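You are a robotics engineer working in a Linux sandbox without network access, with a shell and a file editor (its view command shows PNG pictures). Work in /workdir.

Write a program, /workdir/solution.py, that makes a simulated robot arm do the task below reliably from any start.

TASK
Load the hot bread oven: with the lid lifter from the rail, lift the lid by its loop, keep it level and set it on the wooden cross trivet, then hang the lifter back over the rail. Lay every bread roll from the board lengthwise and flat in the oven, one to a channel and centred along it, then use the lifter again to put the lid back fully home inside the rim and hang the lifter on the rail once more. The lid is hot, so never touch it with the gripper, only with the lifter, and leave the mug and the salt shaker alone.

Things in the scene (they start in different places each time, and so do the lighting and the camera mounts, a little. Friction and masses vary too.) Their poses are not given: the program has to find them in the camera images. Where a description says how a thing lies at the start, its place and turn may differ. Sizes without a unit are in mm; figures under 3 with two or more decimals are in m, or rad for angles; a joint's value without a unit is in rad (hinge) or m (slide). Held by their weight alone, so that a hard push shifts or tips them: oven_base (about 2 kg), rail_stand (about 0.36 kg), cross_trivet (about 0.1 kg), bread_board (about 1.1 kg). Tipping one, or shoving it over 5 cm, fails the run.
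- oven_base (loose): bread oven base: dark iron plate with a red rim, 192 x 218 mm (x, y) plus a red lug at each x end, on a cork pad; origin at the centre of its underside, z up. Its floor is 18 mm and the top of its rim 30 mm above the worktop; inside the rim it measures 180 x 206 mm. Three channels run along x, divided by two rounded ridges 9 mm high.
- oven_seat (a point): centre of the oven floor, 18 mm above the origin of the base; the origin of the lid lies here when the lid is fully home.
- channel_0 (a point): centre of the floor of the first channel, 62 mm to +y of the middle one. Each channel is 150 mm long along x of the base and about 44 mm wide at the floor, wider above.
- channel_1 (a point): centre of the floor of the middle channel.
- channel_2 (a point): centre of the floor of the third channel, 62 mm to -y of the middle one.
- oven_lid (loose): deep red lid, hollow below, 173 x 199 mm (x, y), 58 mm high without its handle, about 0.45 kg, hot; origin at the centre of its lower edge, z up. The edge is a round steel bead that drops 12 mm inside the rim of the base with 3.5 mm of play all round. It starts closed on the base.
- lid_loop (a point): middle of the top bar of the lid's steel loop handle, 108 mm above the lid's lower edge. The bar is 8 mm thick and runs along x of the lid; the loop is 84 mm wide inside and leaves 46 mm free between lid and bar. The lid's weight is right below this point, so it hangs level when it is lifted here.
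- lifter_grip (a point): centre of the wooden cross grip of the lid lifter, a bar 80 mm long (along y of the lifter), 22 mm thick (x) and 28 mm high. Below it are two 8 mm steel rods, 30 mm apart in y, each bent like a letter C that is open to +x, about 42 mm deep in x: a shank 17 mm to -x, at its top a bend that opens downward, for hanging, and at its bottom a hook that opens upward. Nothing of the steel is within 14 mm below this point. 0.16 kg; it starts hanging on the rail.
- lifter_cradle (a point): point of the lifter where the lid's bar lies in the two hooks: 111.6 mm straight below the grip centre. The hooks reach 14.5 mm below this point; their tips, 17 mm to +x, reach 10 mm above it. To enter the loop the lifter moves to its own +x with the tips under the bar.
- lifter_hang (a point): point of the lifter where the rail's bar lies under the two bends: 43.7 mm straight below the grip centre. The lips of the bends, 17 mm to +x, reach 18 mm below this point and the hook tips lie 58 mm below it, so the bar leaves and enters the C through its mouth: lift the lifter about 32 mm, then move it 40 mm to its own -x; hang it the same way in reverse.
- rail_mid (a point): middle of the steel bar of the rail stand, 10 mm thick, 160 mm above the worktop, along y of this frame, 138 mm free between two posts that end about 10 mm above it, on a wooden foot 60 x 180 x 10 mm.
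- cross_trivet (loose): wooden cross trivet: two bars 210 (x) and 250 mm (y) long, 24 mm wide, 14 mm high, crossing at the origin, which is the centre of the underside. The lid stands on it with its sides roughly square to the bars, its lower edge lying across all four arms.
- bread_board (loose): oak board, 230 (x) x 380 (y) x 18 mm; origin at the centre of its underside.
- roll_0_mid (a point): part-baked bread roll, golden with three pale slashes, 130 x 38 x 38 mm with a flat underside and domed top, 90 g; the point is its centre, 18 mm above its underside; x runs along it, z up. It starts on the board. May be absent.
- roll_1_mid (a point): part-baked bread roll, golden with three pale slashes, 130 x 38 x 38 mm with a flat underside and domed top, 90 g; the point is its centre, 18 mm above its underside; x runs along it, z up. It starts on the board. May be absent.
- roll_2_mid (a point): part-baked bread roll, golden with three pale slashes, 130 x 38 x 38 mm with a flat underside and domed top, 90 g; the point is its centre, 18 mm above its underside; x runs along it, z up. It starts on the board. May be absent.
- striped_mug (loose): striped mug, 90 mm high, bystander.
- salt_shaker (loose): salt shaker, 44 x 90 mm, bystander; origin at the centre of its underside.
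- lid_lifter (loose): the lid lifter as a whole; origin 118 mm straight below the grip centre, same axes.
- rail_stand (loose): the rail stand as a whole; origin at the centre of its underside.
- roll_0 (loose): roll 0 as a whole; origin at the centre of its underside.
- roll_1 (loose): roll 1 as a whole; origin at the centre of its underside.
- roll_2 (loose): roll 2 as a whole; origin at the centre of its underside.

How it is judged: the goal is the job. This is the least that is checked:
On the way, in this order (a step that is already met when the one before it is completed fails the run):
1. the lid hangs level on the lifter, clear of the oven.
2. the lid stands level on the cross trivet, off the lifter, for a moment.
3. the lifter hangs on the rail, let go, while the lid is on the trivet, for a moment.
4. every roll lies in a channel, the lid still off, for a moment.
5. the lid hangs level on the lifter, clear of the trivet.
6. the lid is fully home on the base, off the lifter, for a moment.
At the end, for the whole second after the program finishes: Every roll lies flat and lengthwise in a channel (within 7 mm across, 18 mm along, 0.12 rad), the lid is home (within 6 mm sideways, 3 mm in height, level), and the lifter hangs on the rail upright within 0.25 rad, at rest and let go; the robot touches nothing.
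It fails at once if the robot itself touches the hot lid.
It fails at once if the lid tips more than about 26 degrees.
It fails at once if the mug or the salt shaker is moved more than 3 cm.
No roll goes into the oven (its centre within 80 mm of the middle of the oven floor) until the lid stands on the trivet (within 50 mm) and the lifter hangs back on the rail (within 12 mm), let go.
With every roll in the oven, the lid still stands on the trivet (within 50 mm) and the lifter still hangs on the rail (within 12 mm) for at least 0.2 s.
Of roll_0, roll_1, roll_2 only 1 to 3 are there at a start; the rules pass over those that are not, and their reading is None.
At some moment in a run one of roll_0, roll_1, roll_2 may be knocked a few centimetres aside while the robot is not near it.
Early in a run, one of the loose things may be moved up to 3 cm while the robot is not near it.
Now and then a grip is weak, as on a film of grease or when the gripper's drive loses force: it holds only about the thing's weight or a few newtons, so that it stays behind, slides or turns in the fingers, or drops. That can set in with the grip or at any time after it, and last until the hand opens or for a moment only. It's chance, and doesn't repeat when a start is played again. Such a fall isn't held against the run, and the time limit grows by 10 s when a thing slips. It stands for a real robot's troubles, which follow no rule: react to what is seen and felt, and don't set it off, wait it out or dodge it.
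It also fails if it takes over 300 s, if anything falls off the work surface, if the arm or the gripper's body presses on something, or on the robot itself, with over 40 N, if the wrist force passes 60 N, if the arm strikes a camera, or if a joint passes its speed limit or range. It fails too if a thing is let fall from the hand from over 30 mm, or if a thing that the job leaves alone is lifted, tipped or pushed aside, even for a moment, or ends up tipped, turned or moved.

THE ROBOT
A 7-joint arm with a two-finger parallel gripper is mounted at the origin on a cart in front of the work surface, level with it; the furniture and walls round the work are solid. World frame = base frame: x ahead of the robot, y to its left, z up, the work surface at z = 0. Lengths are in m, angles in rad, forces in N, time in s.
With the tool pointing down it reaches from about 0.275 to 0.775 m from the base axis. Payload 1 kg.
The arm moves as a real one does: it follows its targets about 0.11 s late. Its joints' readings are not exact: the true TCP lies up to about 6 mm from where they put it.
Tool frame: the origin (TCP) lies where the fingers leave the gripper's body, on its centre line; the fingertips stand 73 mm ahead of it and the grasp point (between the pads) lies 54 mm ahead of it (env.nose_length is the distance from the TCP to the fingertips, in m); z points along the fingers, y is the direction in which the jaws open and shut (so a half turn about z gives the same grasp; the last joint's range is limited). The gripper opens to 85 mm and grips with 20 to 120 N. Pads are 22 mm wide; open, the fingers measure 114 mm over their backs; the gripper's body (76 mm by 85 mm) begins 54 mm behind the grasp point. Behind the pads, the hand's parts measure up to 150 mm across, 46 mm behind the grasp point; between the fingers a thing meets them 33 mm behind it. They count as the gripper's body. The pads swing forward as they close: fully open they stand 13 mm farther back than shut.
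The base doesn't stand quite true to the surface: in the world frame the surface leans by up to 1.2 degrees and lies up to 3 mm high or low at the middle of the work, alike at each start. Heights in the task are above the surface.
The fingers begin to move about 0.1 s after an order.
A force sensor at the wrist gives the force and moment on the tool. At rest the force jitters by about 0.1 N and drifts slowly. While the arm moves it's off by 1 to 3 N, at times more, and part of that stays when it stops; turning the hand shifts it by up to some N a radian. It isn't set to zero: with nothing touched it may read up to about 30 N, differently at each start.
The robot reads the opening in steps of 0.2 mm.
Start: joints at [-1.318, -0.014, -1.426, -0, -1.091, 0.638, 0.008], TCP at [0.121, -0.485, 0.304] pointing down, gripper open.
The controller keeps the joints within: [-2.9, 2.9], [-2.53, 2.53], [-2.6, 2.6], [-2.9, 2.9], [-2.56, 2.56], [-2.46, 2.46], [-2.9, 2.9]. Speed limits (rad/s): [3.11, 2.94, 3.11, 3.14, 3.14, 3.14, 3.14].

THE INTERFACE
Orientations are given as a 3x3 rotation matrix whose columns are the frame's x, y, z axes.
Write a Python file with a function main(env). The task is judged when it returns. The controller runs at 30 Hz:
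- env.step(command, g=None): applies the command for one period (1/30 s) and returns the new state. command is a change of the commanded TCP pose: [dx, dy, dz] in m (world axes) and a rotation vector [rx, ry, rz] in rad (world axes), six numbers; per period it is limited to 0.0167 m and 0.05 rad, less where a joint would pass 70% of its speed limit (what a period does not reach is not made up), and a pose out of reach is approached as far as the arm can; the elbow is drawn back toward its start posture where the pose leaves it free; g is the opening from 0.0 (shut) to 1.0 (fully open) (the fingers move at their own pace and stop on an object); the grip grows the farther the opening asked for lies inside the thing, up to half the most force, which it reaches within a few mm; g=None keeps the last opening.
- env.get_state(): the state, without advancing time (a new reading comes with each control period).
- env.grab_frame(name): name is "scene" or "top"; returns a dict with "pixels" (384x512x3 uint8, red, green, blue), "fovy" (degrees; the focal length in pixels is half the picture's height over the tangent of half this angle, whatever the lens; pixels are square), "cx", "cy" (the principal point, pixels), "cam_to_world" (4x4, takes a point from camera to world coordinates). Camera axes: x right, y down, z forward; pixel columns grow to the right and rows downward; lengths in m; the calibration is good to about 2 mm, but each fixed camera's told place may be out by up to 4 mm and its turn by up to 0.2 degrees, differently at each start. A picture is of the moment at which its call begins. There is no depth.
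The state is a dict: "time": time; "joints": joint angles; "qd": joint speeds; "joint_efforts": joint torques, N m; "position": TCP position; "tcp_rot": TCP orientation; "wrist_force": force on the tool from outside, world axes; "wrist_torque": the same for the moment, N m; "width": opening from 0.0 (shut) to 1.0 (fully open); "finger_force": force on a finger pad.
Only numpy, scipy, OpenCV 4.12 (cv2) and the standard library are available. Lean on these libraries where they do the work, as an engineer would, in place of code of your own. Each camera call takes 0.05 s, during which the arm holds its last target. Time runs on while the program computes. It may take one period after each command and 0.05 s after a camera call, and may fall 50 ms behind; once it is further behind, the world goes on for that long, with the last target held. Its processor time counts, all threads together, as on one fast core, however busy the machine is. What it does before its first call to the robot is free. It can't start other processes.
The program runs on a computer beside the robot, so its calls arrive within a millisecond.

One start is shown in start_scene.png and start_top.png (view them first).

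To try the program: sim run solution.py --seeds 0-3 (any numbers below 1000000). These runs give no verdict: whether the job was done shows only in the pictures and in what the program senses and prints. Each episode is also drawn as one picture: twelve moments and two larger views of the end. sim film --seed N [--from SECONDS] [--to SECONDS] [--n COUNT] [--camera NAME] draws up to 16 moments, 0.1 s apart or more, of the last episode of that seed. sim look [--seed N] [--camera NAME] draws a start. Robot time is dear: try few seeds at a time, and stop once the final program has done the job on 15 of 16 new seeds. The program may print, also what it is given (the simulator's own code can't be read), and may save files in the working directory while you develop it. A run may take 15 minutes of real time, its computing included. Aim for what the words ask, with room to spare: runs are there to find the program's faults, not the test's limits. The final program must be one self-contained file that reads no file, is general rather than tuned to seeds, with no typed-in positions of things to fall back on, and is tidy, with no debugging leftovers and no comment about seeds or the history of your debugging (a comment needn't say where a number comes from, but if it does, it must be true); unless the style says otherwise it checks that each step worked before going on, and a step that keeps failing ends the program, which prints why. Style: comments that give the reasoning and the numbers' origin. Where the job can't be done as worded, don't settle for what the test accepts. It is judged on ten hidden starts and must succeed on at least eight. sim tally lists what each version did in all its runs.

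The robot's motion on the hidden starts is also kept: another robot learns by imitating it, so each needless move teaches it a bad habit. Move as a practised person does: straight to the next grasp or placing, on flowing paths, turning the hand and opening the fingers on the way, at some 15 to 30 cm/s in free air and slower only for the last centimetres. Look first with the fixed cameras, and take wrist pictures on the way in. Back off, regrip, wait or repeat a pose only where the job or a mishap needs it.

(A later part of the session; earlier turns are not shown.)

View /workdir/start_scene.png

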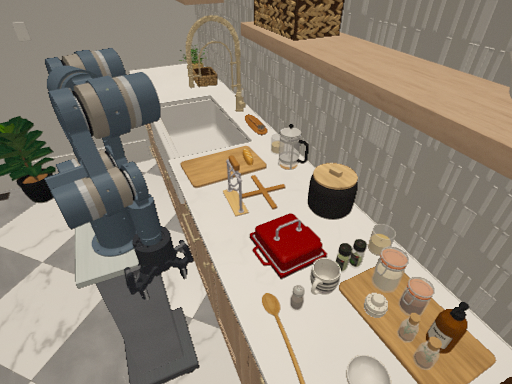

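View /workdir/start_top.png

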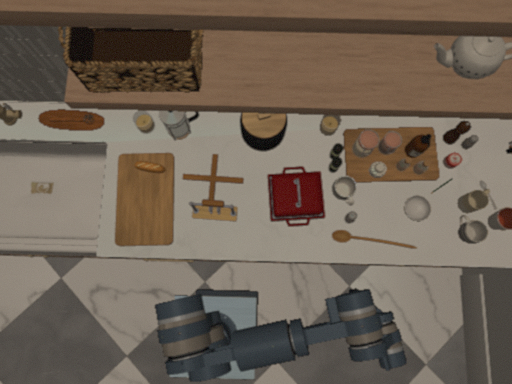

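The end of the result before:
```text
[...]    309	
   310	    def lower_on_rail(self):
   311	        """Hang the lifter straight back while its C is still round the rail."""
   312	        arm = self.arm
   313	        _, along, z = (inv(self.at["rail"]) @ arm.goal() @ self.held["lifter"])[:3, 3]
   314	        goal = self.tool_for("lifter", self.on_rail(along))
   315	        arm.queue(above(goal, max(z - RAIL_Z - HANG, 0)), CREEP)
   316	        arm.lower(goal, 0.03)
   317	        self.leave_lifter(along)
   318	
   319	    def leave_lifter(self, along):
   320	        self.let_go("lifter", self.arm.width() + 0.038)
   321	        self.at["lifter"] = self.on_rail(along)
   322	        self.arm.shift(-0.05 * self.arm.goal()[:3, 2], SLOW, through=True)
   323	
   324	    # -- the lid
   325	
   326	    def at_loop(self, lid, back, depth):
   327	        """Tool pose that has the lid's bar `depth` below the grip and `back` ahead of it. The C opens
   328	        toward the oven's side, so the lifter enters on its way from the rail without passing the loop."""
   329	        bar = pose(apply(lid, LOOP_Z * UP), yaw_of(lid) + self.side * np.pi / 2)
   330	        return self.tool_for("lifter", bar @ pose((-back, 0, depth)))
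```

```bash
cd /workdir; export OMP_NUM_THREADS=1; python3 - <<'E'
F={f:open(f).read() for f in ('a_geom.py','b_eyes.py','c_arm.py','d_job.py')}
def rep(f,a,b):
    assert F[f].count(a)==1,(f,F[f].count(a),a); F[f]=F[f].replace(a,b)
def cut(f,a,b,new=''):
    s=F[f]; i=s.index(a); j=s.index(b,i) if b else len(s); F[f]=s[:i]+new+s[j:]
A,B,C,D=F
# geometry
rep(A,'''# their own: by triangulation with both cameras, and by touching it with the fingertips.
''','''# their own: by triangulation with both cameras, and by touching it with the fingertips.
# The two share one figure for the slope along x.
''')
rep(A,'''    """The gripper in the tool frame, opened to `width`."""''','''    """The gripper in the tool frame, opened to `width`, with the end of the arm behind it."""''')
rep(A,'''    return s.done((0, 0, -2.5))''','''    return s.done((0, 0, -2.5))     # along the fingers, to match the pictures''')
rep(A,'''    """How far ahead of the TCP the fingers' links end: they are 57.5 mm long and swing forward as they close."""''','''    """How far ahead of the TCP the fingers' links end. Links of 57.5 mm give the stated 13 mm of swing."""''')
# eyes
rep(B,'''        flat = self.plan(frame["pixels"], 0)[IN_REACH].astype(np.float32)
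        self.white = np.median(flat[flat.min(1) > np.median(flat.min(1))], 0)''','''        seen = self.plan(frame["pixels"], 0)[IN_REACH].astype(np.float32)
        self.white = np.median(seen[seen.min(1) > np.median(seen.min(1))], 0)''')
rep(B,'''class Camera:
''','''class Camera:
    """A fixed camera, placed in the worktop's frame, and the colours that things have in its pictures."""

''')
rep(B,'''    def plan(self, image, z):
''','''    def plan(self, image, z):
        """The picture as seen from straight above, true for things at height z."""
''')
rep(B,'''def trust(error):
''','''def trust(error):
    """Geman-McClure weights, so that shadows, glints and unknown things do not drag a fit."""
''')
rep(B,'''def misfit(error):
''','''def misfit(error):
    """The loss that goes with `trust`: roughly the number of pixels that do not match."""
''')
rep(B,'''    def also(self, name):
''','''    def also(self, name):
        """Add a picture to those just taken."""
''')
rep(B,'''    def refine(self, names, spread, **options):
''','''    def refine(self, names, spread, **options):
        """Fit the things, move them accordingly and return the score, which is NaN if the arm hides them."""
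''')
rep(B,'''    def follow_lifter_on_rail(self):
''','''    def follow_lifter_on_rail(self):
        """Hanging, the lifter can only slide along the bar and swing about it."""
''')
rep(B,'''        score = self.refine(["lifter"], ON_RAIL, pivot=pose((0, 0, -HANG)))
        return score
''','''        return self.refine(["lifter"], ON_RAIL, pivot=pose((0, 0, -HANG)))
''')
rep(B,'''            self.arm.offset += change[:3, 3] / min(self.sightings, 3)
''','''            self.arm.offset += change[:3, 3] / min(self.sightings, 3)       # a mean over the last few
''')
rep(B,'SEEN = 0.3      # a fit\'s score: things that are there score 0.5 to 0.95, things that are not about 0 or less',
      'SEEN = 0.3      # a fit\'s score: things in plain view score about 0.5 to 0.95, absent ones about 0 or less')
# arm
rep(C,'''        """Add a move, straight or curving by way of some points, that starts and ends slowly."""''',
'''        """Add a move, straight or curving by way of some points, that starts and ends slowly unless it
        runs `through` into the next. For a hanging load, `swing` is its period: a move averaged over
        one period has nothing at that frequency, so it sets off no swing."""''')
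rep(C,'''        length = max(at[-1],''','''        # The slowest of the travel, the hand's turn and the last joint's turn sets the pace.
        length = max(at[-1],''')
rep(C,'''    def step(self):
''','''    def step(self):
        """Send one period's command, and raise a Mishap as soon as the grip fails."""
''')
rep(C,'''    def left(self):
''','''    def left(self):
        """How far the smoothed target still has to go; 1 or more while anything is queued."""
''')
rep(C,'''    def lift_force(self, periods=12):
''','''    def lift_force(self, periods=12):
        """The wrist's mean upward force. The sensor has no zero, so only changes count."""
''')
# job
cut(D,'MARGIN = 0.025','# Over the trivet','''MARGIN = 0.025          # room kept round obstacles; rounded corners use up about half of it
# An approach slows down FAR from its goal and takes a picture. Creeping on to NEAR takes 0.3 s,
# enough to work on the picture, so the last stretch is corrected without a stop.
FAR, NEAR = 0.055, 0.038
''')
rep(D,'''FIRM = 25               # N on a pad: sound grips read about 60, weak ones 5 to 15
MOST_MISHAPS = 10
''','''FIRM = 25               # N on a pad: sound grips were seen to read about 60, weak ones 6 to 23
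MOST_MISHAPS = 10       # at 10 to 20 s each, more would hardly fit in the time
''')
rep(D,'''# Half-sizes and tops of boxes that cover each thing, for planning.''','''# Half-sizes and tops of boxes that cover each thing, for planning; they follow the shapes.''')
rep(D,'''def in_joint_range(tool):
''','''def in_joint_range(tool):
    """Whether the last joint stays 0.2 rad inside its range."""
''')
rep(D,'''class Job:
''','''class Job:
    """The steps of the job, the choice among them, and the ways back from a mishap."""

''')
rep(D,'''        self.step, self.mishaps = None, 0
''','''        self.step = None        # the step under way: a method and its arguments
        self.mishaps = 0
''')
rep(D,'''        """The channel (-1, 0 or 1) in which the roll lies well, or None."""''','''        """The channel (-1, 0 or 1) in which the roll lies well, or None. The bounds are the task's, less
        a little for the error in seeing."""''')
rep(D,'''            near_edge = rail[0, 3] + side * across < 0.35       # a load dropped there might leave the worktop
''','''            near_edge = rail[0, 3] + side * across < 0.35       # the pictures put the worktop's edge at 0.31
''')
rep(D,'''                v, u = upper_hull([(va * onward, ua * side), (first, across), (last, across), (vb * onward, ub * side)]).T
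''','''                corners = [(va * onward, ua * side), (first, across), (last, across), (vb * onward, ub * side)]
                v, u = upper_hull(corners).T
''')
rep(D,'''        outside = (points[:, 0] > things[:, 0].max() + 0.02) | (np.abs(points[:, 1]) > np.abs(things[:, 1]).max() + 0.04)
''','''        outside = (np.abs(points[:, :2]) > np.abs(things[:, :2]).max(0) + (0.02, 0.04)).any(1)
''')
rep(D,'''        self.held[name] = pose((0, 0, (inv(arm.tool())''','''        # The pads centre the thing, but take it at whatever depth the hand has reached.
        self.held[name] = pose((0, 0, (inv(arm.tool())''')
rep(D,'''    def take_lifter(self):
''','''    def take_lifter(self):
        """Take the grip across its thickness, lift the bends off the rail and draw the C back off it."""
''')
rep(D,'''            self.survey()
        arm.wait(0.4)''','''            self.survey()       # the fine work on the first pictures is done on the way
        arm.wait(0.4)''')
rep(D,'''    def hang_lifter(self, tilt=0.0):
''','''    def hang_lifter(self, tilt=0.0):
        """Hang the lifter in the middle of the rail. The lid is checked first, while the lifter is still in hand."""
''')
rep(D,'''        before = self.at["lid"]
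        score = self.eyes.refine(["lid"], (0.005, 0.002, 0.002''','''        score = self.eyes.refine(["lid"], (0.005, 0.002, 0.002''')
rep(D,'''    def level_lid(self):
''','''    def level_lid(self):
        """A lid that is right down has a known height and no tilt."""
''')
rep(D,'''    def hook_lid(self, stand):
''','''    def hook_lid(self, stand):
        """Enter the loop and lift the lid clear. `stand` is where it is to go, and is looked at meanwhile."""
''')
rep(D,'''    def carry_lid(self, stand):
''','''    def carry_lid(self, stand):
        """Carry the lid low and without swing, measure how it hangs just above its stand, and set it down."""
''')
rep(D,'''        gap = norm(a[:2] - self.at["base"][:2, 3]) - 0.24
''','''        gap = norm(a[:2] - self.at["base"][:2, 3]) - 0.24      # about the half-widths of both, and some room
''')
rep(D,'''    def unhook(self):
''','''    def unhook(self):
        """Drop the hooks below the bar and back out of the loop."""
''')
cut(D,'''        """Jaws across the roll's middle''','''        dome =''','''        """The tool's pose for taking a roll, and the roll's pose once squared to the jaws. They go across its
        middle, turned the way that needs least turning. A roll that has fallen close to the lid or the rail is
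        taken toward an end, or aslant; a slanting hand goes less deep, to keep its lower finger off the ground."""
''')
rep(D,'''                options = [centre @ tool_pose((0, 0, height, yaw, 0, 0)) for yaw in (0, np.pi)]
                tool = min(filter(in_joint_range, options), key=lambda T: abs(coordinates(T)[3] - self.side * np.pi / 4))
''','''                tool = self.handier(centre @ tool_pose((0, 0, height, yaw, 0, 0)) for yaw in (0, np.pi))
''')
rep(D,'''            options = [self.tool_for(name, above(place(), height) @ pose(yaw=yaw)) for yaw in (0, np.pi)]
            return min(filter(in_joint_range, options), key=lambda T: abs(coordinates(T)[3] - self.side * np.pi / 4))
''','''            return self.handier(self.tool_for(name, above(place(), height) @ pose(yaw=yaw)) for yaw in (0, np.pi))
''')
rep(D,'''middle, turned the way that needs least turning. A roll that has fallen close to the lid or the rail is
        taken toward an end, or aslant; a slanting hand goes less deep, to keep its lower finger off the ground."""''',
'''middle, but a roll that has fallen close to the lid or the rail is taken toward an end, or aslant.
        A slanting hand goes less deep, to keep its lower finger off the ground."""''')
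rep(D,'''    def roll_grasp(self''','''    def handier(self, tools):
        """Of two tool poses half a turn apart, the one that keeps the hand to a quarter turn between rail,
        board and oven."""
        return min(filter(in_joint_range, tools), key=lambda T: abs(coordinates(T)[3] - self.side * np.pi / 4))

    def roll_grasp(self''')
rep(D,'''    def pick_roll(self, name):
''','''    def pick_roll(self, name):
        """Take a roll. While the hand is away from them, the lifter and the rolls already laid are checked."""
''')
rep(D,'''        # Next to another thing the fingers open only 6 mm wider than the roll on each side.
''','''        # Next to another thing the fingers open only 6 mm wider than the roll on each side, feel their
        # way down, and come straight back out.
''')
rep(D,'''    def place_roll(self, name):
''','''    def place_roll(self, name):
        """Lay the roll in the middle of a free channel."""
''')
rep(D,'''        arm, eyes = self.arm, self.eyes
        arm.halt()''','''        arm = self.arm
        arm.halt()''')
rep(D,'''    def recover_lifter(self, firm):
''','''    def recover_lifter(self, firm):
        """A weak hold on the lifter is renewed on the rail, the one place where it can be let go safely."""
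''')
rep(D,'''    def find_roll(self, name, guess):
''','''    def find_roll(self, name, guess):
        """Look for a roll at any heading within 25 cm of where it was."""
''')
rep(D,'''        for name in ("rail", "base", "lid" if "lid" in self.at and self.lid_is_on("trivet") else "trivet"):
            eyes.follow(*([name, "lifter"] if name == "rail" and "lifter" in self.at and self.lifter_hangs() else [name]))
''','''        # What fell may have shifted other things.
        eyes.follow(*(("rail", "lifter") if "lifter" in self.at and self.lifter_hangs() else ("rail",)))
        eyes.follow("base")
        eyes.follow("lid" if "lid" in self.at and self.lid_is_on("trivet") else "trivet")
''')
rep(D,'''    def count_mishap(self, reason):
        self.mishaps += 1
''','''    def count_mishap(self, reason):
        print(f"At {self.arm.state['time']:.1f} s: {reason}.")
        self.mishaps += 1
''')
rep(D,'f"{name} will not lie flat"','f"{name} had toppled over"')
rep(D,'''    def final_check(self):
''','''    def final_check(self):
        """A last look at the lid and the lifter as the hand draws back."""
''')
rep(D,'''    def run(self):
        self.eyes.look''','''    def outcome(self):
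        """How the things were last seen to lie."""
        seat, lines = inv(self.lid_place("base")), []
        for name in self.rolls:
            off, channel = seat @ self.at[name], self.channel_of(name)
            lines.append(f"{name} in channel {1 - channel}: {off[0, 3] / MM:.0f} mm along, "
                         f"{(off[1, 3] - channel * CHANNEL_PITCH) / MM:.0f} mm across, "
                         f"{wrap(yaw_of(off), np.pi):.2f} rad askew")
        lines.append(f"lid home: {norm((seat @ self.at['lid'])[:2, 3]) / MM:.0f} mm from the middle")
        lines.append(f"lifter on the rail: {tilt_of(self.at['lifter']):.2f} rad from upright")
        return "\\n  ".join(lines)

    def run(self):
        self.eyes.look''')
cut(D,'def main(env)',None,'''def main(env):
    job = Job(env)
    try:
        job.run()
        print(f"Done.\\n  {job.outcome()}")
    except Failure as failure:
        print(f"Stopped: {failure}.")
''')
for f in F: open(f,'w').write(F[f])
E
cat a_geom.py b_eyes.py c_arm.py d_job.py > solution.py; awk 'length>120{print FILENAME":"FNR": "length}' solution.py; python3 -m pyflakes solution.py; python3 -m pycodestyle --max-line-length=120 solution.py 2>&1 | head; sed -n '/# -- the lid/,$p' solution.py
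```

```bash
cd /workdir; export OMP_NUM_THREADS=1; python3 ind.py; python3 - <<'E'
from rep import *
import off
bm=off.best_match
def bm2(plan,kind,where):
    r=bm(plan,kind,where); L.append((kind,round(float(r[0]),2))); return r
off.best_match=bm2
rf=Eyes.refine
def rf2(self,names,*a,**k):
    r=rf(self,names,*a,**k)
    if names[0] in ROLLS and not k: L.append(('fit',round(float(r),2)))
    return r
Eyes.refine=rf2
for s in range(16):
    L=[]; e=start(first(s)); print(s,L)
E
```

```text
python3.13: No module named pycodestyle
    # -- the lid

    def at_loop(self, lid, back, depth):
        """Tool pose that has the lid's bar `depth` below the grip and `back` ahead of it. The C opens
        toward the oven's side, so the lifter enters on its way from the rail without passing the loop."""
        bar = pose(apply(lid, LOOP_Z * UP), yaw_of(lid) + self.side * np.pi / 2)
        return self.tool_for("lifter", bar @ pose((-back, 0, depth)))

    def measure_lid(self):
        """Fit the standing lid with all six freedoms, which tells whether it has gone right down."""
        score = self.eyes.refine(["lid"], (0.005, 0.002, 0.002, 0.04, 0.04, 0.05))
        if score < 0.6:     # a lid in the right place scores 0.8 or more
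            self.lost.add("lid")
        self.level_lid()

    def level_lid(self):
        """A lid that is right down has a known height and no tilt."""
        for stand in ("trivet", "base"):
            if self.lid_is_on(stand):
                self.at["lid"] = flat(self.at["lid"], self.lid_place(stand)[2, 3])

    def carry_height(self):
        """For the lid's edge: clear of the rim, or of the rolls once there are any in the oven."""
        return 0.018 + max([RIM_Z] + [self.at[name][2, 3] + ROLL_HEIGHT for name in self.rolls if self.in_oven(name)])

    def hang_lid_on_hooks(self):
        self.held["lid"] = (self.held["lifter"] @ pose(-CRADLE * UP, -self.side * np.pi / 2) @ pose(-LOOP_Z * UP))

    def hook_lid(self, stand):
        """Enter the loop and lift the lid clear. `stand` is where it is to go, and is looked at meanwhile."""
        arm, eyes = self.arm, self.eyes
        self.travel(self.at_loop(self.at["lid"], FAR + 0.012, IN_MOUTH + 0.004), 0.028, HOOK_BOTTOM - 0.014)
        self.close_in(self.at_loop(self.at["lid"], NEAR + 0.01, IN_MOUTH))
        if eyes.follow(*(("base", "lid") if self.lid_is_on("base") else ("lid",))) < 0.6:
            self.lost.add("lid")
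            self.confirm()
        self.check_in_hand("lifter")
        lid = self.at["lid"]
        self.go_in(self.at_loop(lid, 0, IN_MOUTH), self.side * flat(lid, 0)[:3, 1])
        self.hooked = True
        arm.queue(self.at_loop(lid, 0, CRADLE - 0.006), SLOW)
        # Slowly up as the hooks take the weight, until the edge is 14 mm above the rim.
        arm.queue(self.at_loop(lid, 0, CRADLE + 0.026), CREEP)
        arm.run(0.5)
        self.unloaded = arm.lift_force()
        del self.at["lid"]
        self.hang_lid_on_hooks()
        eyes.look("scene", "top")
        eyes.follow(stand)
        if stand == "base":
            self.review(self.rolls)
        else:
            eyes.follow("rail")

    def lid_hangs(self):
        return self.unloaded - self.arm.lift_force(6) > LID_WEIGHT

    def carry_lid(self, stand):
        """Carry the lid low and without swing, measure how it hangs just above its stand, and set it down."""
        arm, eyes = self.arm, self.eyes
        start, end = arm.goal() @ self.held["lid"], flat(self.lid_place(stand), self.carry_height())
        corners = lattice(1, 1, 1, 0) * (*BOXES["lid"][0][:2], 0)
        half = np.max([np.abs(corners @ (inv(self.at["rail"]) @ T)[:3, :3].T) for T in (start, end)], (0, 1))
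        goal = self.tool_for("lid", end)
        a, b = coordinates(arm.goal())[:3], coordinates(goal)[:3]
        way = self.round_rail(a, b, half[:2] + 0.008)
        # It climbs as it goes, and is at full height before it comes over the oven.
        gap = norm(a[:2] - self.at["base"][:2, 3]) - 0.24      # about the half-widths of both, and some room
        if gap < 0.03 and b[2] > a[2]:
            arm.shift((b[2] - a[2]) * UP, CREEP)
            a[2] = b[2]
        s = np.union1d(arc_length(way), [max(gap, 0.001)])
        via = np.c_[resample(way, arc_length(way), s), np.interp(s, (0, max(gap, 0.001)), (a[2], b[2]))]
        leaving = len(arm.plan) * PERIOD
        arm.queue(goal, CARRY, via, swing=LID_SWING)
        arm.wait(max(leaving, 0.3) + 0.25)
        if not self.lid_hangs():
            raise Mishap("the lid did not come up")

        over = RIM_Z if stand == "base" else TRIVET_Z
        arm.run(0.15)
        arm.queue(self.tool_for("lid", flat(end, over + 0.026)), SLOW)
        self.close_in(self.tool_for("lid", flat(end, over + 0.007)))
        eyes.also("top")
        hanging = self.held["lid"]
        score = eyes.refine(["lid"], (0.005, 0.002, 0.001, 0.05, 0.03, 0.02), pivot=pose(LOOP_Z * UP), blurs=(0.8,))
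        slip = inv(hanging) @ self.held["lid"]
        bar = apply(slip, LOOP_Z * UP) - LOOP_Z * UP
        if score < 0.6:
            self.held["lid"] = hanging
            raise Mishap("the lid does not hang as it should")
        # Across the bar the lid may be in mid-swing, so there it is the bar that counts.
        self.held["lid"] = hanging @ pose((slip[0, 3], bar[1], 0), yaw_of(slip))
        place = self.lid_place(stand)
        arm.queue(self.tool_for("lid", flat(place, over + 0.002)), CREEP)
        arm.queue(self.tool_for("lid", above(place, -0.002)), CREEP)
        arm.run(0.1)
        del self.held["lid"]
        self.at["lid"] = place
        self.unhook()

    def unhook(self):
        """Drop the hooks below the bar and back out of the loop."""
        lid = self.at["lid"]
        self.arm.queue(self.at_loop(lid, 0, IN_MOUTH), SLOW)
        self.arm.queue(self.at_loop(lid, BACK_OFF, IN_MOUTH + 0.002), SLOW)
        self.arm.run(0.1)
        self.hooked = False

    # -- the rolls

    def handier(self, tools):
        """Of two tool poses half a turn apart, the one that keeps the hand to a quarter turn between rail,
        board and oven."""
        return min(filter(in_joint_range, tools), key=lambda T: abs(coordinates(T)[3] - self.side * np.pi / 4))

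    def roll_grasp(self, name, opening):
        """The tool's pose for taking a roll, and the roll's pose once squared to the jaws. They go across its
        middle, but a roll that has fallen close to the lid or the rail is taken toward an end, or aslant.
        A slanting hand goes less deep, to keep its lower finger off the ground."""
        dome = 0.4 * np.sign(self.rolls[name])
        for slant in sorted((0, 0.2, -0.2, 0.4, -0.4), key=lambda slant: abs(slant - dome)):
            for along in (0, 0.02, -0.02, 0.04, -0.04):
                centre = self.at[name] @ pose((along, 0, ROLL_HEIGHT / 2), rotvec=(slant, 0, 0))
                height = ROLL_PINCH - ROLL_HEIGHT / 2 + 0.016 * abs(slant)
                tool = self.handier(centre @ tool_pose((0, 0, height, yaw, 0, 0)) for yaw in (0, np.pi))
                if self.hand_fits(tool, opening):
                    return tool, centre @ pose((-along, 0, -ROLL_HEIGHT / 2))
        raise Failure(f"{name} lies where the fingers cannot reach it without touching the lid or the rail")

    def pick_roll(self, name):
        """Take a roll. While the hand is away from them, the lifter and the rolls already laid are checked."""
        arm, eyes = self.arm, self.eyes
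        # Next to another thing the fingers open only 6 mm wider than the roll on each side, feel their
        # way down, and come straight back out.
        sides = apply(self.at[name], [(0, -0.04, 0), (0, 0.04, 0)])
        tight = self.height_near(sides, 0.02, set(self.at) - {name}).max() > self.at[name][2, 3] + 0.005
        tight = tight or self.rolls[name]
        opening = 0.051 if self.rolls[name] else 0.048 if tight else 0.06

        def goal(back):
            return self.roll_grasp(name, opening)[0] @ pose(-back * UP)

        self.travel(goal(FAR), 0.06, 0.02, drop=0.015)
        arm.wait(0.4)
        arm.opening = opening
        self.close_in(goal(NEAR))
        if eyes.follow(name) < 0.45:
            self.lost.add(name)
            self.confirm()
        grasp, roll = self.roll_grasp(name, opening)
        self.go_in(goal(0.03) if tight else grasp, grasp[:3, 2])
        eyes.also("top")
        if eyes.follow_lifter_on_rail() < SEEN:
            self.lost.add("lifter")
        self.review(set(self.rolls) - set(self.loose_rolls()))
        self.confirm()
        if tight and arm.lower(grasp, 0.03, 8):     # a finger has met something; a shallower hold will do
            short = (inv(arm.goal()) @ grasp)[2, 3]
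            if short > 0.014:
                self.lost.add(name)
                raise Mishap(f"the fingers cannot get down beside {name}")
            grasp = goal(short)
        self.grip(name, inv(grasp) @ roll, ROLL_WIDTH, 0.13, -(0.08 if tight else 0.014) * grasp[:3, 2])
        if arm.width() < ROLL_WIDTH - 0.0015:       # on its side it is 3 mm narrower
            self.rolls[name] = self.rolls[name] or 1

    def place_roll(self, name):
        """Lay the roll in the middle of a free channel."""
        arm, eyes = self.arm, self.eyes
        # The far channel first, so that no roll is carried over another and each has one neighbour at most.
        taken = [round((inv(self.at["base"]) @ self.at[other])[1, 3] / CHANNEL_PITCH)
                 for other in self.rolls if other != name and self.in_oven(other)]
        order = {1: (0,), 2: (1, -1, 0), 3: (1, 0, -1)}[len(self.rolls)]
        channel = next(c * self.side for c in order if c * self.side not in taken)

        def place():
            return self.lid_place("base") @ pose((0, channel * CHANNEL_PITCH, 0))

        def goal(height):
            return self.handier(self.tool_for(name, above(place(), height) @ pose(yaw=yaw)) for yaw in (0, np.pi))

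        self.travel(goal(FAR), 0.065 + abs(self.held[name][0, 3]), ROLL_PINCH, drop=0.015)
        # A grip that weakens at the start is taken afresh. Later on, stopping would only keep the
        # roll in the air longer, so it goes on and is measured in the fingers before it is laid down.
        arm.wait(0.55)
        arm.least_force = 0.0
        self.close_in(goal(NEAR))
        eyes.follow("base")
        self.check_in_hand(name)
        self.go_in(goal(0.008), -UP)
        eyes.also("top")
        self.review(set(self.loose_rolls()) - {name})
        arm.lower(goal(0.002))
        self.let_go(name, 0.047)        # the fingers' backs then stay 5 mm from the next roll
        self.at[name] = place()
        arm.shift(0.035 * UP, SLOW, through=True)

    def right_roll(self, name):
        """A toppled roll was taken with the hand slanting toward its dome. Let go with the hand slanting the other
        way, it has turned back 1.25 rad and falls flat by itself. The near end of the board, emptied first, is
        the place for it: there the hand leans out toward the robot, over nothing."""
        arm, over, board = self.arm, np.sign(self.rolls[name]), self.at["board"]
        spot = apply(board, (0, -0.1 * np.sign(board[0, 1]), BOARD_Z))

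        def goal(height):
            centre = pose(spot + height * UP, over * np.pi / 2) @ pose(rotvec=(-over * 0.85, 0, 0))
            return self.tool_for(name, centre @ pose(-ROLL_HEIGHT / 2 * UP))

        arm.least_force = 0.0
        self.travel(goal(0.06), 0.1, ROLL_PINCH + 0.01, drop=0.015, speed=CARRY)
        arm.run()
        arm.lower(goal(0.03))
        self.let_go(name, arm.width() + 0.008)
        arm.wait(0.2)
        arm.shift(-0.04 * arm.goal()[:3, 2], CREEP)
        self.lost.add(name)
        self.count_mishap(f"{name} had toppled over")

    # -- mishaps

    def count_mishap(self, reason):
        print(f"At {self.arm.state['time']:.1f} s: {reason}.")
        self.mishaps += 1
        if self.mishaps > MOST_MISHAPS:
            raise Failure(f"too many mishaps, the last being: {reason}")

    def recover(self):
        """Stop, make safe what is in the hand, and find out how things stand."""
        arm = self.arm
        arm.halt()
        arm.least_width = arm.least_force = 0.0
        arm.settle()
        load = next((name for name in self.held if name != "lid"), None)
        if load and arm.state["finger_force"] < 0.5 and arm.width() < arm.opening + 0.003:
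            for name in list(self.held):        # it has gone, and the lid with it
                self.at[name] = arm.tool() @ self.held.pop(name)
                self.lost.add(name)
            self.hooked, load = False, None
        firm = arm.state["finger_force"] > FIRM
        if load:
            arm.least_width, arm.least_force = arm.width() - 0.004, FIRM * firm
        if load == "lifter":
            self.recover_lifter(firm)
        elif load and norm(arm.tool()[:2, 3] - self.picked[:2, 3]) < 0.04:
            arm.queue(above(self.picked, arm.goal()[2, 3] - self.picked[2, 3]), CREEP)
            arm.lower(self.picked, 0.03)        # still over the place it came from: take it afresh
            self.let_go(load, 0.048)
            self.at[load] = self.picked @ inv(arm.tool()) @ self.at[load]
        if not self.held:
            arm.shift(-0.03 * arm.goal()[:3, 2], SLOW, through=True)

    def recover_lifter(self, firm):
        """A weak hold on the lifter is renewed on the rail, the one place where it can be let go safely."""
        arm, eyes = self.arm, self.eyes
        if firm and not self.hooked and (self.lost or self.step != self.next_step()):
            return      # the trouble is not with the grip
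        across, along, _ = (inv(self.at["rail"]) @ arm.tool() @ self.held["lifter"])[:3, 3]
        if abs(across) < 0.028 and abs(along) < 0.07:
            return self.lower_on_rail()
        self.regrip = True
        eyes.look("scene")
        self.check_in_hand("lifter")
        if "lid" in self.held:
            self.hang_lid_on_hooks()
            if self.lid_hangs():
                return
            self.at["lid"] = arm.tool() @ self.held.pop("lid")
        if self.hooked:
            eyes.also("top")
            if not eyes.hunt("lid", [self.at["lid"]], lattice(0.003, 0.012, 0.012, 0.036), ANY_WAY) > 0.6:
                raise Failure("the lid is not to be seen on the hooks")
            self.level_lid()

    def find_lost(self):
        """Take the arm out of the cameras' way and look for what has fallen or been knocked."""
        arm, eyes = self.arm, self.eyes
        q = coordinates(arm.goal())
        bearing = np.copysign(1.25, q[1])       # beside the cart, much as at the start
        depth = HOOK_BOTTOM if "lifter" in self.held else 0.025
        self.travel(tool_pose((0.42 * np.cos(bearing), 0.42 * np.sin(bearing), 0.2 + max(depth, 0.06),
                               bearing + np.clip(q[3] - np.arctan2(q[1], q[0]), -1.6, 1.6), 0, 0)), 0.06, depth)
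        arm.arrive()
        eyes.look("scene", "top")
        guesses = {name: self.at.pop(name) for name in self.lost}
        self.lost = set()
        if "lid" in guesses:
            lid = guesses.pop("lid")
            turns = [flat(lid, 0.02) @ pose(yaw=yaw) for yaw in (0, -0.2, 0.2)]
            if not eyes.hunt("lid", turns, lattice(0.005, 0.08, 0.08, 0.02), ANY_WAY, 2) > 0.6:
                raise Failure("the lid is not to be seen")
        # What fell may have shifted other things.
        eyes.follow(*(("rail", "lifter") if "lifter" in self.at and self.lifter_hangs() else ("rail",)))
        eyes.follow("base")
        eyes.follow("lid" if "lid" in self.at and self.lid_is_on("trivet") else "trivet")
        if "lid" in self.at:
            self.level_lid()
        for name, guess in guesses.items():
            if not (self.find_lifter(guess) if name == "lifter" else self.find_roll(name, guess)) > SEEN:
                raise Failure(f"{name} is not to be seen")

    def find_roll(self, name, guess):
        """Look for a roll at any heading within 25 cm of where it was."""
        turns = [flat(guess, 0.04) @ pose(yaw=yaw) for yaw in np.arange(12) * np.pi / 12]
        offsets = lattice(0.008, 0.25, 0.25, 0)
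        tops = self.height_near(guess[:3, 3] + offsets, 0.04)      # it cannot lie higher than what is under it
        offsets = np.vstack([offsets[z < tops + 0.008] + (z - 0.04) * UP for z in np.arange(11) * 0.008])
        score = self.eyes.hunt(name, turns, offsets, (0.01, 0.01, 0.01, 0, 0.2, 0.2), 2)
        # Lying level, its height is that of what it lies on, which is known better than it is seen.
        T = self.at[name]
        ground = self.height_near(T[None, :3, 3], 0, set(self.at) - set(ROLLS))[0]
        if tilt_of(T) < 0.12 and T[2, 3] > ground - 0.005:
            self.at[name] = flat(T, ground)
            self.eyes.follow(name)
        self.rolls[name] = self.eyes.roll_angle(name)
        return score

    def find_lifter(self, guess):
        """Its grip, which looks much the same from all round, is found first, then the way the rods point."""
        eyes = self.eyes
        self.at["lifter"] = self.on_rail()
        score = eyes.follow_lifter_on_rail()
        if score > 0.5:
            return score
        del self.at["lifter"]
        turns = [flat(guess, 0.11) @ pose(yaw=yaw) for yaw in np.arange(12) * np.pi / 12]
        eyes.hunt("grip", turns, lattice(0.008, 0.22, 0.22, 0.104), (0.01, 0.01, 0.01, 0.2, 0, 0.2), 2)
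        grip = self.at.pop("grip")
        turns = [grip @ pitched(angle) for angle in np.arange(-12, 12) * np.pi / 12]
        return eyes.hunt("lifter", turns, lattice(0.003, 0.006, 0.006, 0.006), ANY_WAY)

    def way_out(self, lifter):
        """The direction in which a fallen lifter comes clear of the lid's bar and the rail's, as near
        to straight up as they allow."""
        shape = SHAPES["lifter"]
        rods = apply(lifter, np.vstack([np.linspace(*shape.points[span], 8)
                                        for span, radius in zip(shape.spans, shape.radius) if radius]))
        bars = np.vstack([apply(self.at["lid"], np.linspace((-0.046, 0, LOOP_Z), (0.046, 0, LOOP_Z), 24)),
                          apply(self.at["rail"], np.linspace((0, -0.075, RAIL_Z), (0, 0.075, RAIL_Z), 36))])
        level = np.cross(lifter[:3, 1], UP)
        ways = [np.cos(a) * UP + np.sin(a) * level / norm(level) for a in np.linspace(-1.55, 1.55, 21)]

        def merit(way):
            gaps = [norm((rods + d * way)[:, None] - bars, axis=2).min() for d in np.arange(0.006, 0.06, 0.004)]
            return min(*gaps, 0.014) + 0.002 * way[2]

        return max(ways, key=merit)

    def rescue_lifter(self):
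        """Lying down, the grip can only be taken by its ends. The hand comes in slanting toward the grip
        and slants the other way at the rail, which stands the lifter up; once it hangs it is taken afresh."""
        arm, eyes = self.arm, self.eyes
        lifter = self.at["lifter"]
        fallen = np.arctan2(-lifter[2, 0], lifter[2, 2])     # below zero on its back, above on its face
        rests_on = self.height_near(lifter[None, :3, 3], 0.04, set(self.at) - {"lifter", "rail"})[0]
        # The fingertips reach 16 mm below the grip's centre at most, so they stop short of what it lies on.
        short = np.clip(rests_on + 0.021 - lifter[2, 3], 0, 0.009)
        for slant in np.clip(fallen / 2, -0.7, 0.7) * np.array([1, 0.7, 0.4, 0]):
            grasp = pitched(slant - fallen) @ tool_pose((0, 0, short, np.pi, 0, 0))
            if in_joint_range(lifter @ grasp) and self.hand_fits(lifter @ grasp, OPENING) and abs(lifter[2, 1]) < 0.5:
                break
        else:
            raise Failure("the lifter lies where the hand cannot take it")
        hover = lifter @ grasp @ pose(-FAR * UP)
        self.travel(above(hover, 0.02), 0.08, 0.03, speed=CARRY)
        arm.opening = OPENING
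        arm.settle()
        arm.queue(hover, SLOW)
        arm.queue(lifter @ grasp @ pose(-0.03 * UP), SLOW)
        arm.settle()
        for _ in range(2):      # the jaws are only 5 mm wider than the grip
            eyes.look("scene")
            eyes.locate_hand()
        eyes.refine(["lifter"], (0.002, 0.003, 0.002, 0, 0, 0))
        lifter = self.at["lifter"]
        arm.queue(lifter @ grasp @ pose(-0.028 * UP), CREEP)
        if arm.lower(lifter @ grasp, 0.02) and norm(arm.tool()[:3, 3] - (lifter @ grasp)[:3, 3]) > 0.005:
            self.lost.add("lifter")
            raise Mishap("a finger met the lifter's grip")
        way = self.way_out(lifter)
        self.regrip = True
        self.grip("lifter", inv(grasp), GRIP_LENGTH, 0.1, 0.06 * way, CREEP)

        # It is stood up beside the rail, where the hooks swing clear of everything. The hand slants
        # less away from the robot than toward it, because of the shelf; gravity does the rest.
        rest = fallen - slant
        tilt = rest - np.clip(rest, -0.65, 0.4)
        x, y, _ = (inv(self.at["rail"]) @ lifter)[:3, 3]
        spot = apply(self.at["rail"], (0.02, np.copysign(0.24, y), 0.275))
        lying, standing = arm.goal() @ self.held["lifter"], self.on_rail(0, tilt)
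        lying[:3, 3] = standing[:3, 3] = spot
        self.travel(self.tool_for("lifter", lying), 0.13, 0.03 + HOOK_BOTTOM * max(lifter[2, 2], 0), speed=CARRY)
        arm.queue(self.tool_for("lifter", standing), SLOW)
        arm.settle()
        self.hang_lifter(tilt)

    # -- the whole

    def survey(self):
        self.eyes.survey()
        self.rolls = {name: 0 for name in ROLLS if name in self.at}
        if not self.rolls:
            raise Failure("there is no roll on the board")

    def final_check(self):
        """A last look at the lid and the lifter as the hand draws back."""
        self.arm.run(0.1)
        self.eyes.look("scene", "top")
        if self.eyes.follow_lifter_on_rail() < SEEN:
            self.lost.add("lifter")
        self.measure_lid()
        self.confirm()
        self.arm.arrive()

    def outcome(self):
        """How the things were last seen to lie."""
        seat, lines = inv(self.lid_place("base")), []
        for name in self.rolls:
            off, channel = seat @ self.at[name], self.channel_of(name)
            lines.append(f"{name} in channel {1 - channel}: {off[0, 3] / MM:.0f} mm along, "
                         f"{(off[1, 3] - channel * CHANNEL_PITCH) / MM:.0f} mm across, "
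                         f"{wrap(yaw_of(off), np.pi):.2f} rad askew")
        lines.append(f"lid home: {norm((seat @ self.at['lid'])[:2, 3]) / MM:.0f} mm from the middle")
        lines.append(f"lifter on the rail: {tilt_of(self.at['lifter']):.2f} rad from upright")

    def run(self):
        self.eyes.look("scene", "top")
        self.eyes.spot()
        self.side = 1 if self.at["base"][1, 3] > self.at["rail"][1, 3] else -1
        self.step, stopped = (self.take_lifter,), False
        while True:
            try:
                if stopped:
                    stopped = False
                    self.recover()
                if self.lost and not self.hooked and not set(self.rolls) & set(self.held):
                    self.find_lost()
                if self.rolls:
                    self.step = self.next_step()
                if not self.step:
                    return self.final_check()
                self.step[0](*self.step[1:])
            except Mishap as mishap:
                stopped = True
                self.count_mishap(mishap)


def main(env):
    job = Job(env)
    try:
        job.run()
        print(f"Done.\n  {job.outcome()}")
    except Failure as failure:
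        print(f"Stopped: {failure}.")
```

```text
0 [('base', 0.77), ('board', 0.97), ('trivet', 0.75), ('rail', 0.62), ('roll', 0.67), ('fit', 0.84), ('roll', 0.66), ('fit', 0.86), ('roll', 0.64), ('fit', 0.85)]
1 [('base', 0.76), ('board', 0.95), ('trivet', 0.75), ('rail', 0.6), ('roll', 0.87), ('fit', 0.85), ('roll', 0.24)]
2 [('base', 0.78), ('board', 0.97), ('trivet', 0.77), ('rail', 0.65), ('roll', 0.82), ('fit', 0.8), ('roll', 0.79), ('fit', 0.81), ('roll', 0.24)]
3 [('base', 0.77), ('board', 0.96), ('trivet', 0.74), ('rail', 0.63), ('roll', 0.7), ('fit', 0.79), ('roll', 0.24)]
4 [('base', 0.8), ('board', 0.96), ('trivet', 0.73), ('rail', 0.62), ('roll', 0.87), ('fit', 0.83), ('roll', 0.84), ('fit', 0.8), ('roll', 0.82), ('fit', 0.85)]
5 [('base', 0.82), ('board', 0.97), ('trivet', 0.71), ('rail', 0.62), ('roll', 0.85), ('fit', 0.75), ('roll', 0.24)]
6 [('base', 0.74), ('board', 0.96), ('trivet', 0.78), ('rail', 0.6), ('roll', 0.76), ('fit', 0.86), ('roll', 0.76), ('fit', 0.79), ('roll', 0.76), ('fit', 0.84)]
7 [('base', 0.82), ('board', 0.96), ('trivet', 0.68), ('rail', 0.67), ('roll', 0.91), ('fit', 0.79), ('roll', 0.23)]
8 [('base', 0.78), ('board', 0.97), ('trivet', 0.71), ('rail', 0.64), ('roll', 0.91), ('fit', 0.83), ('roll', 0.28)]
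9 [('base', 0.79), ('board', 0.97), ('trivet', 0.7), ('rail', 0.67), ('roll', 0.9), ('fit', 0.79), ('roll', 0.88), ('fit', 0.81), ('roll', 0.87), ('fit', 0.84)]
10 [('base', 0.71), ('board', 0.95), ('trivet', 0.68), ('rail', 0.58), ('roll', 0.73), ('fit', 0.8), ('roll', 0.69), ('fit', 0.79), ('roll', 0.16)]
11 [('base', 0.77), ('board', 0.97), ('trivet', 0.68), ('rail', 0.59), ('roll', 0.74), ('fit', 0.42), ('roll', 0.24)]
12 [('base', 0.78), ('board', 0.97), ('trivet', 0.73), ('rail', 0.66), ('roll', 0.85), ('fit', 0.81), ('roll', 0.82), ('fit', 0.85), ('roll', 0.26)]
13 [('base', 0.75), ('board', 0.97), ('trivet', 0.72), ('rail', 0.67), ('roll', 0.73), ('fit', 0.83), ('roll', 0.16)]
14 [('base', 0.77), ('board', 0.96), ('trivet', 0.69), ('rail', 0.61), ('roll', 0.8), ('fit', 0.81), ('roll', 0.71), ('fit', 0.81), ('roll', 0.17)]
15 [('base', 0.73), ('board', 0.95), ('trivet', 0.68), ('rail', 0.56), ('roll', 0.82), ('fit', 0.82), ('roll', 0.18)]
```

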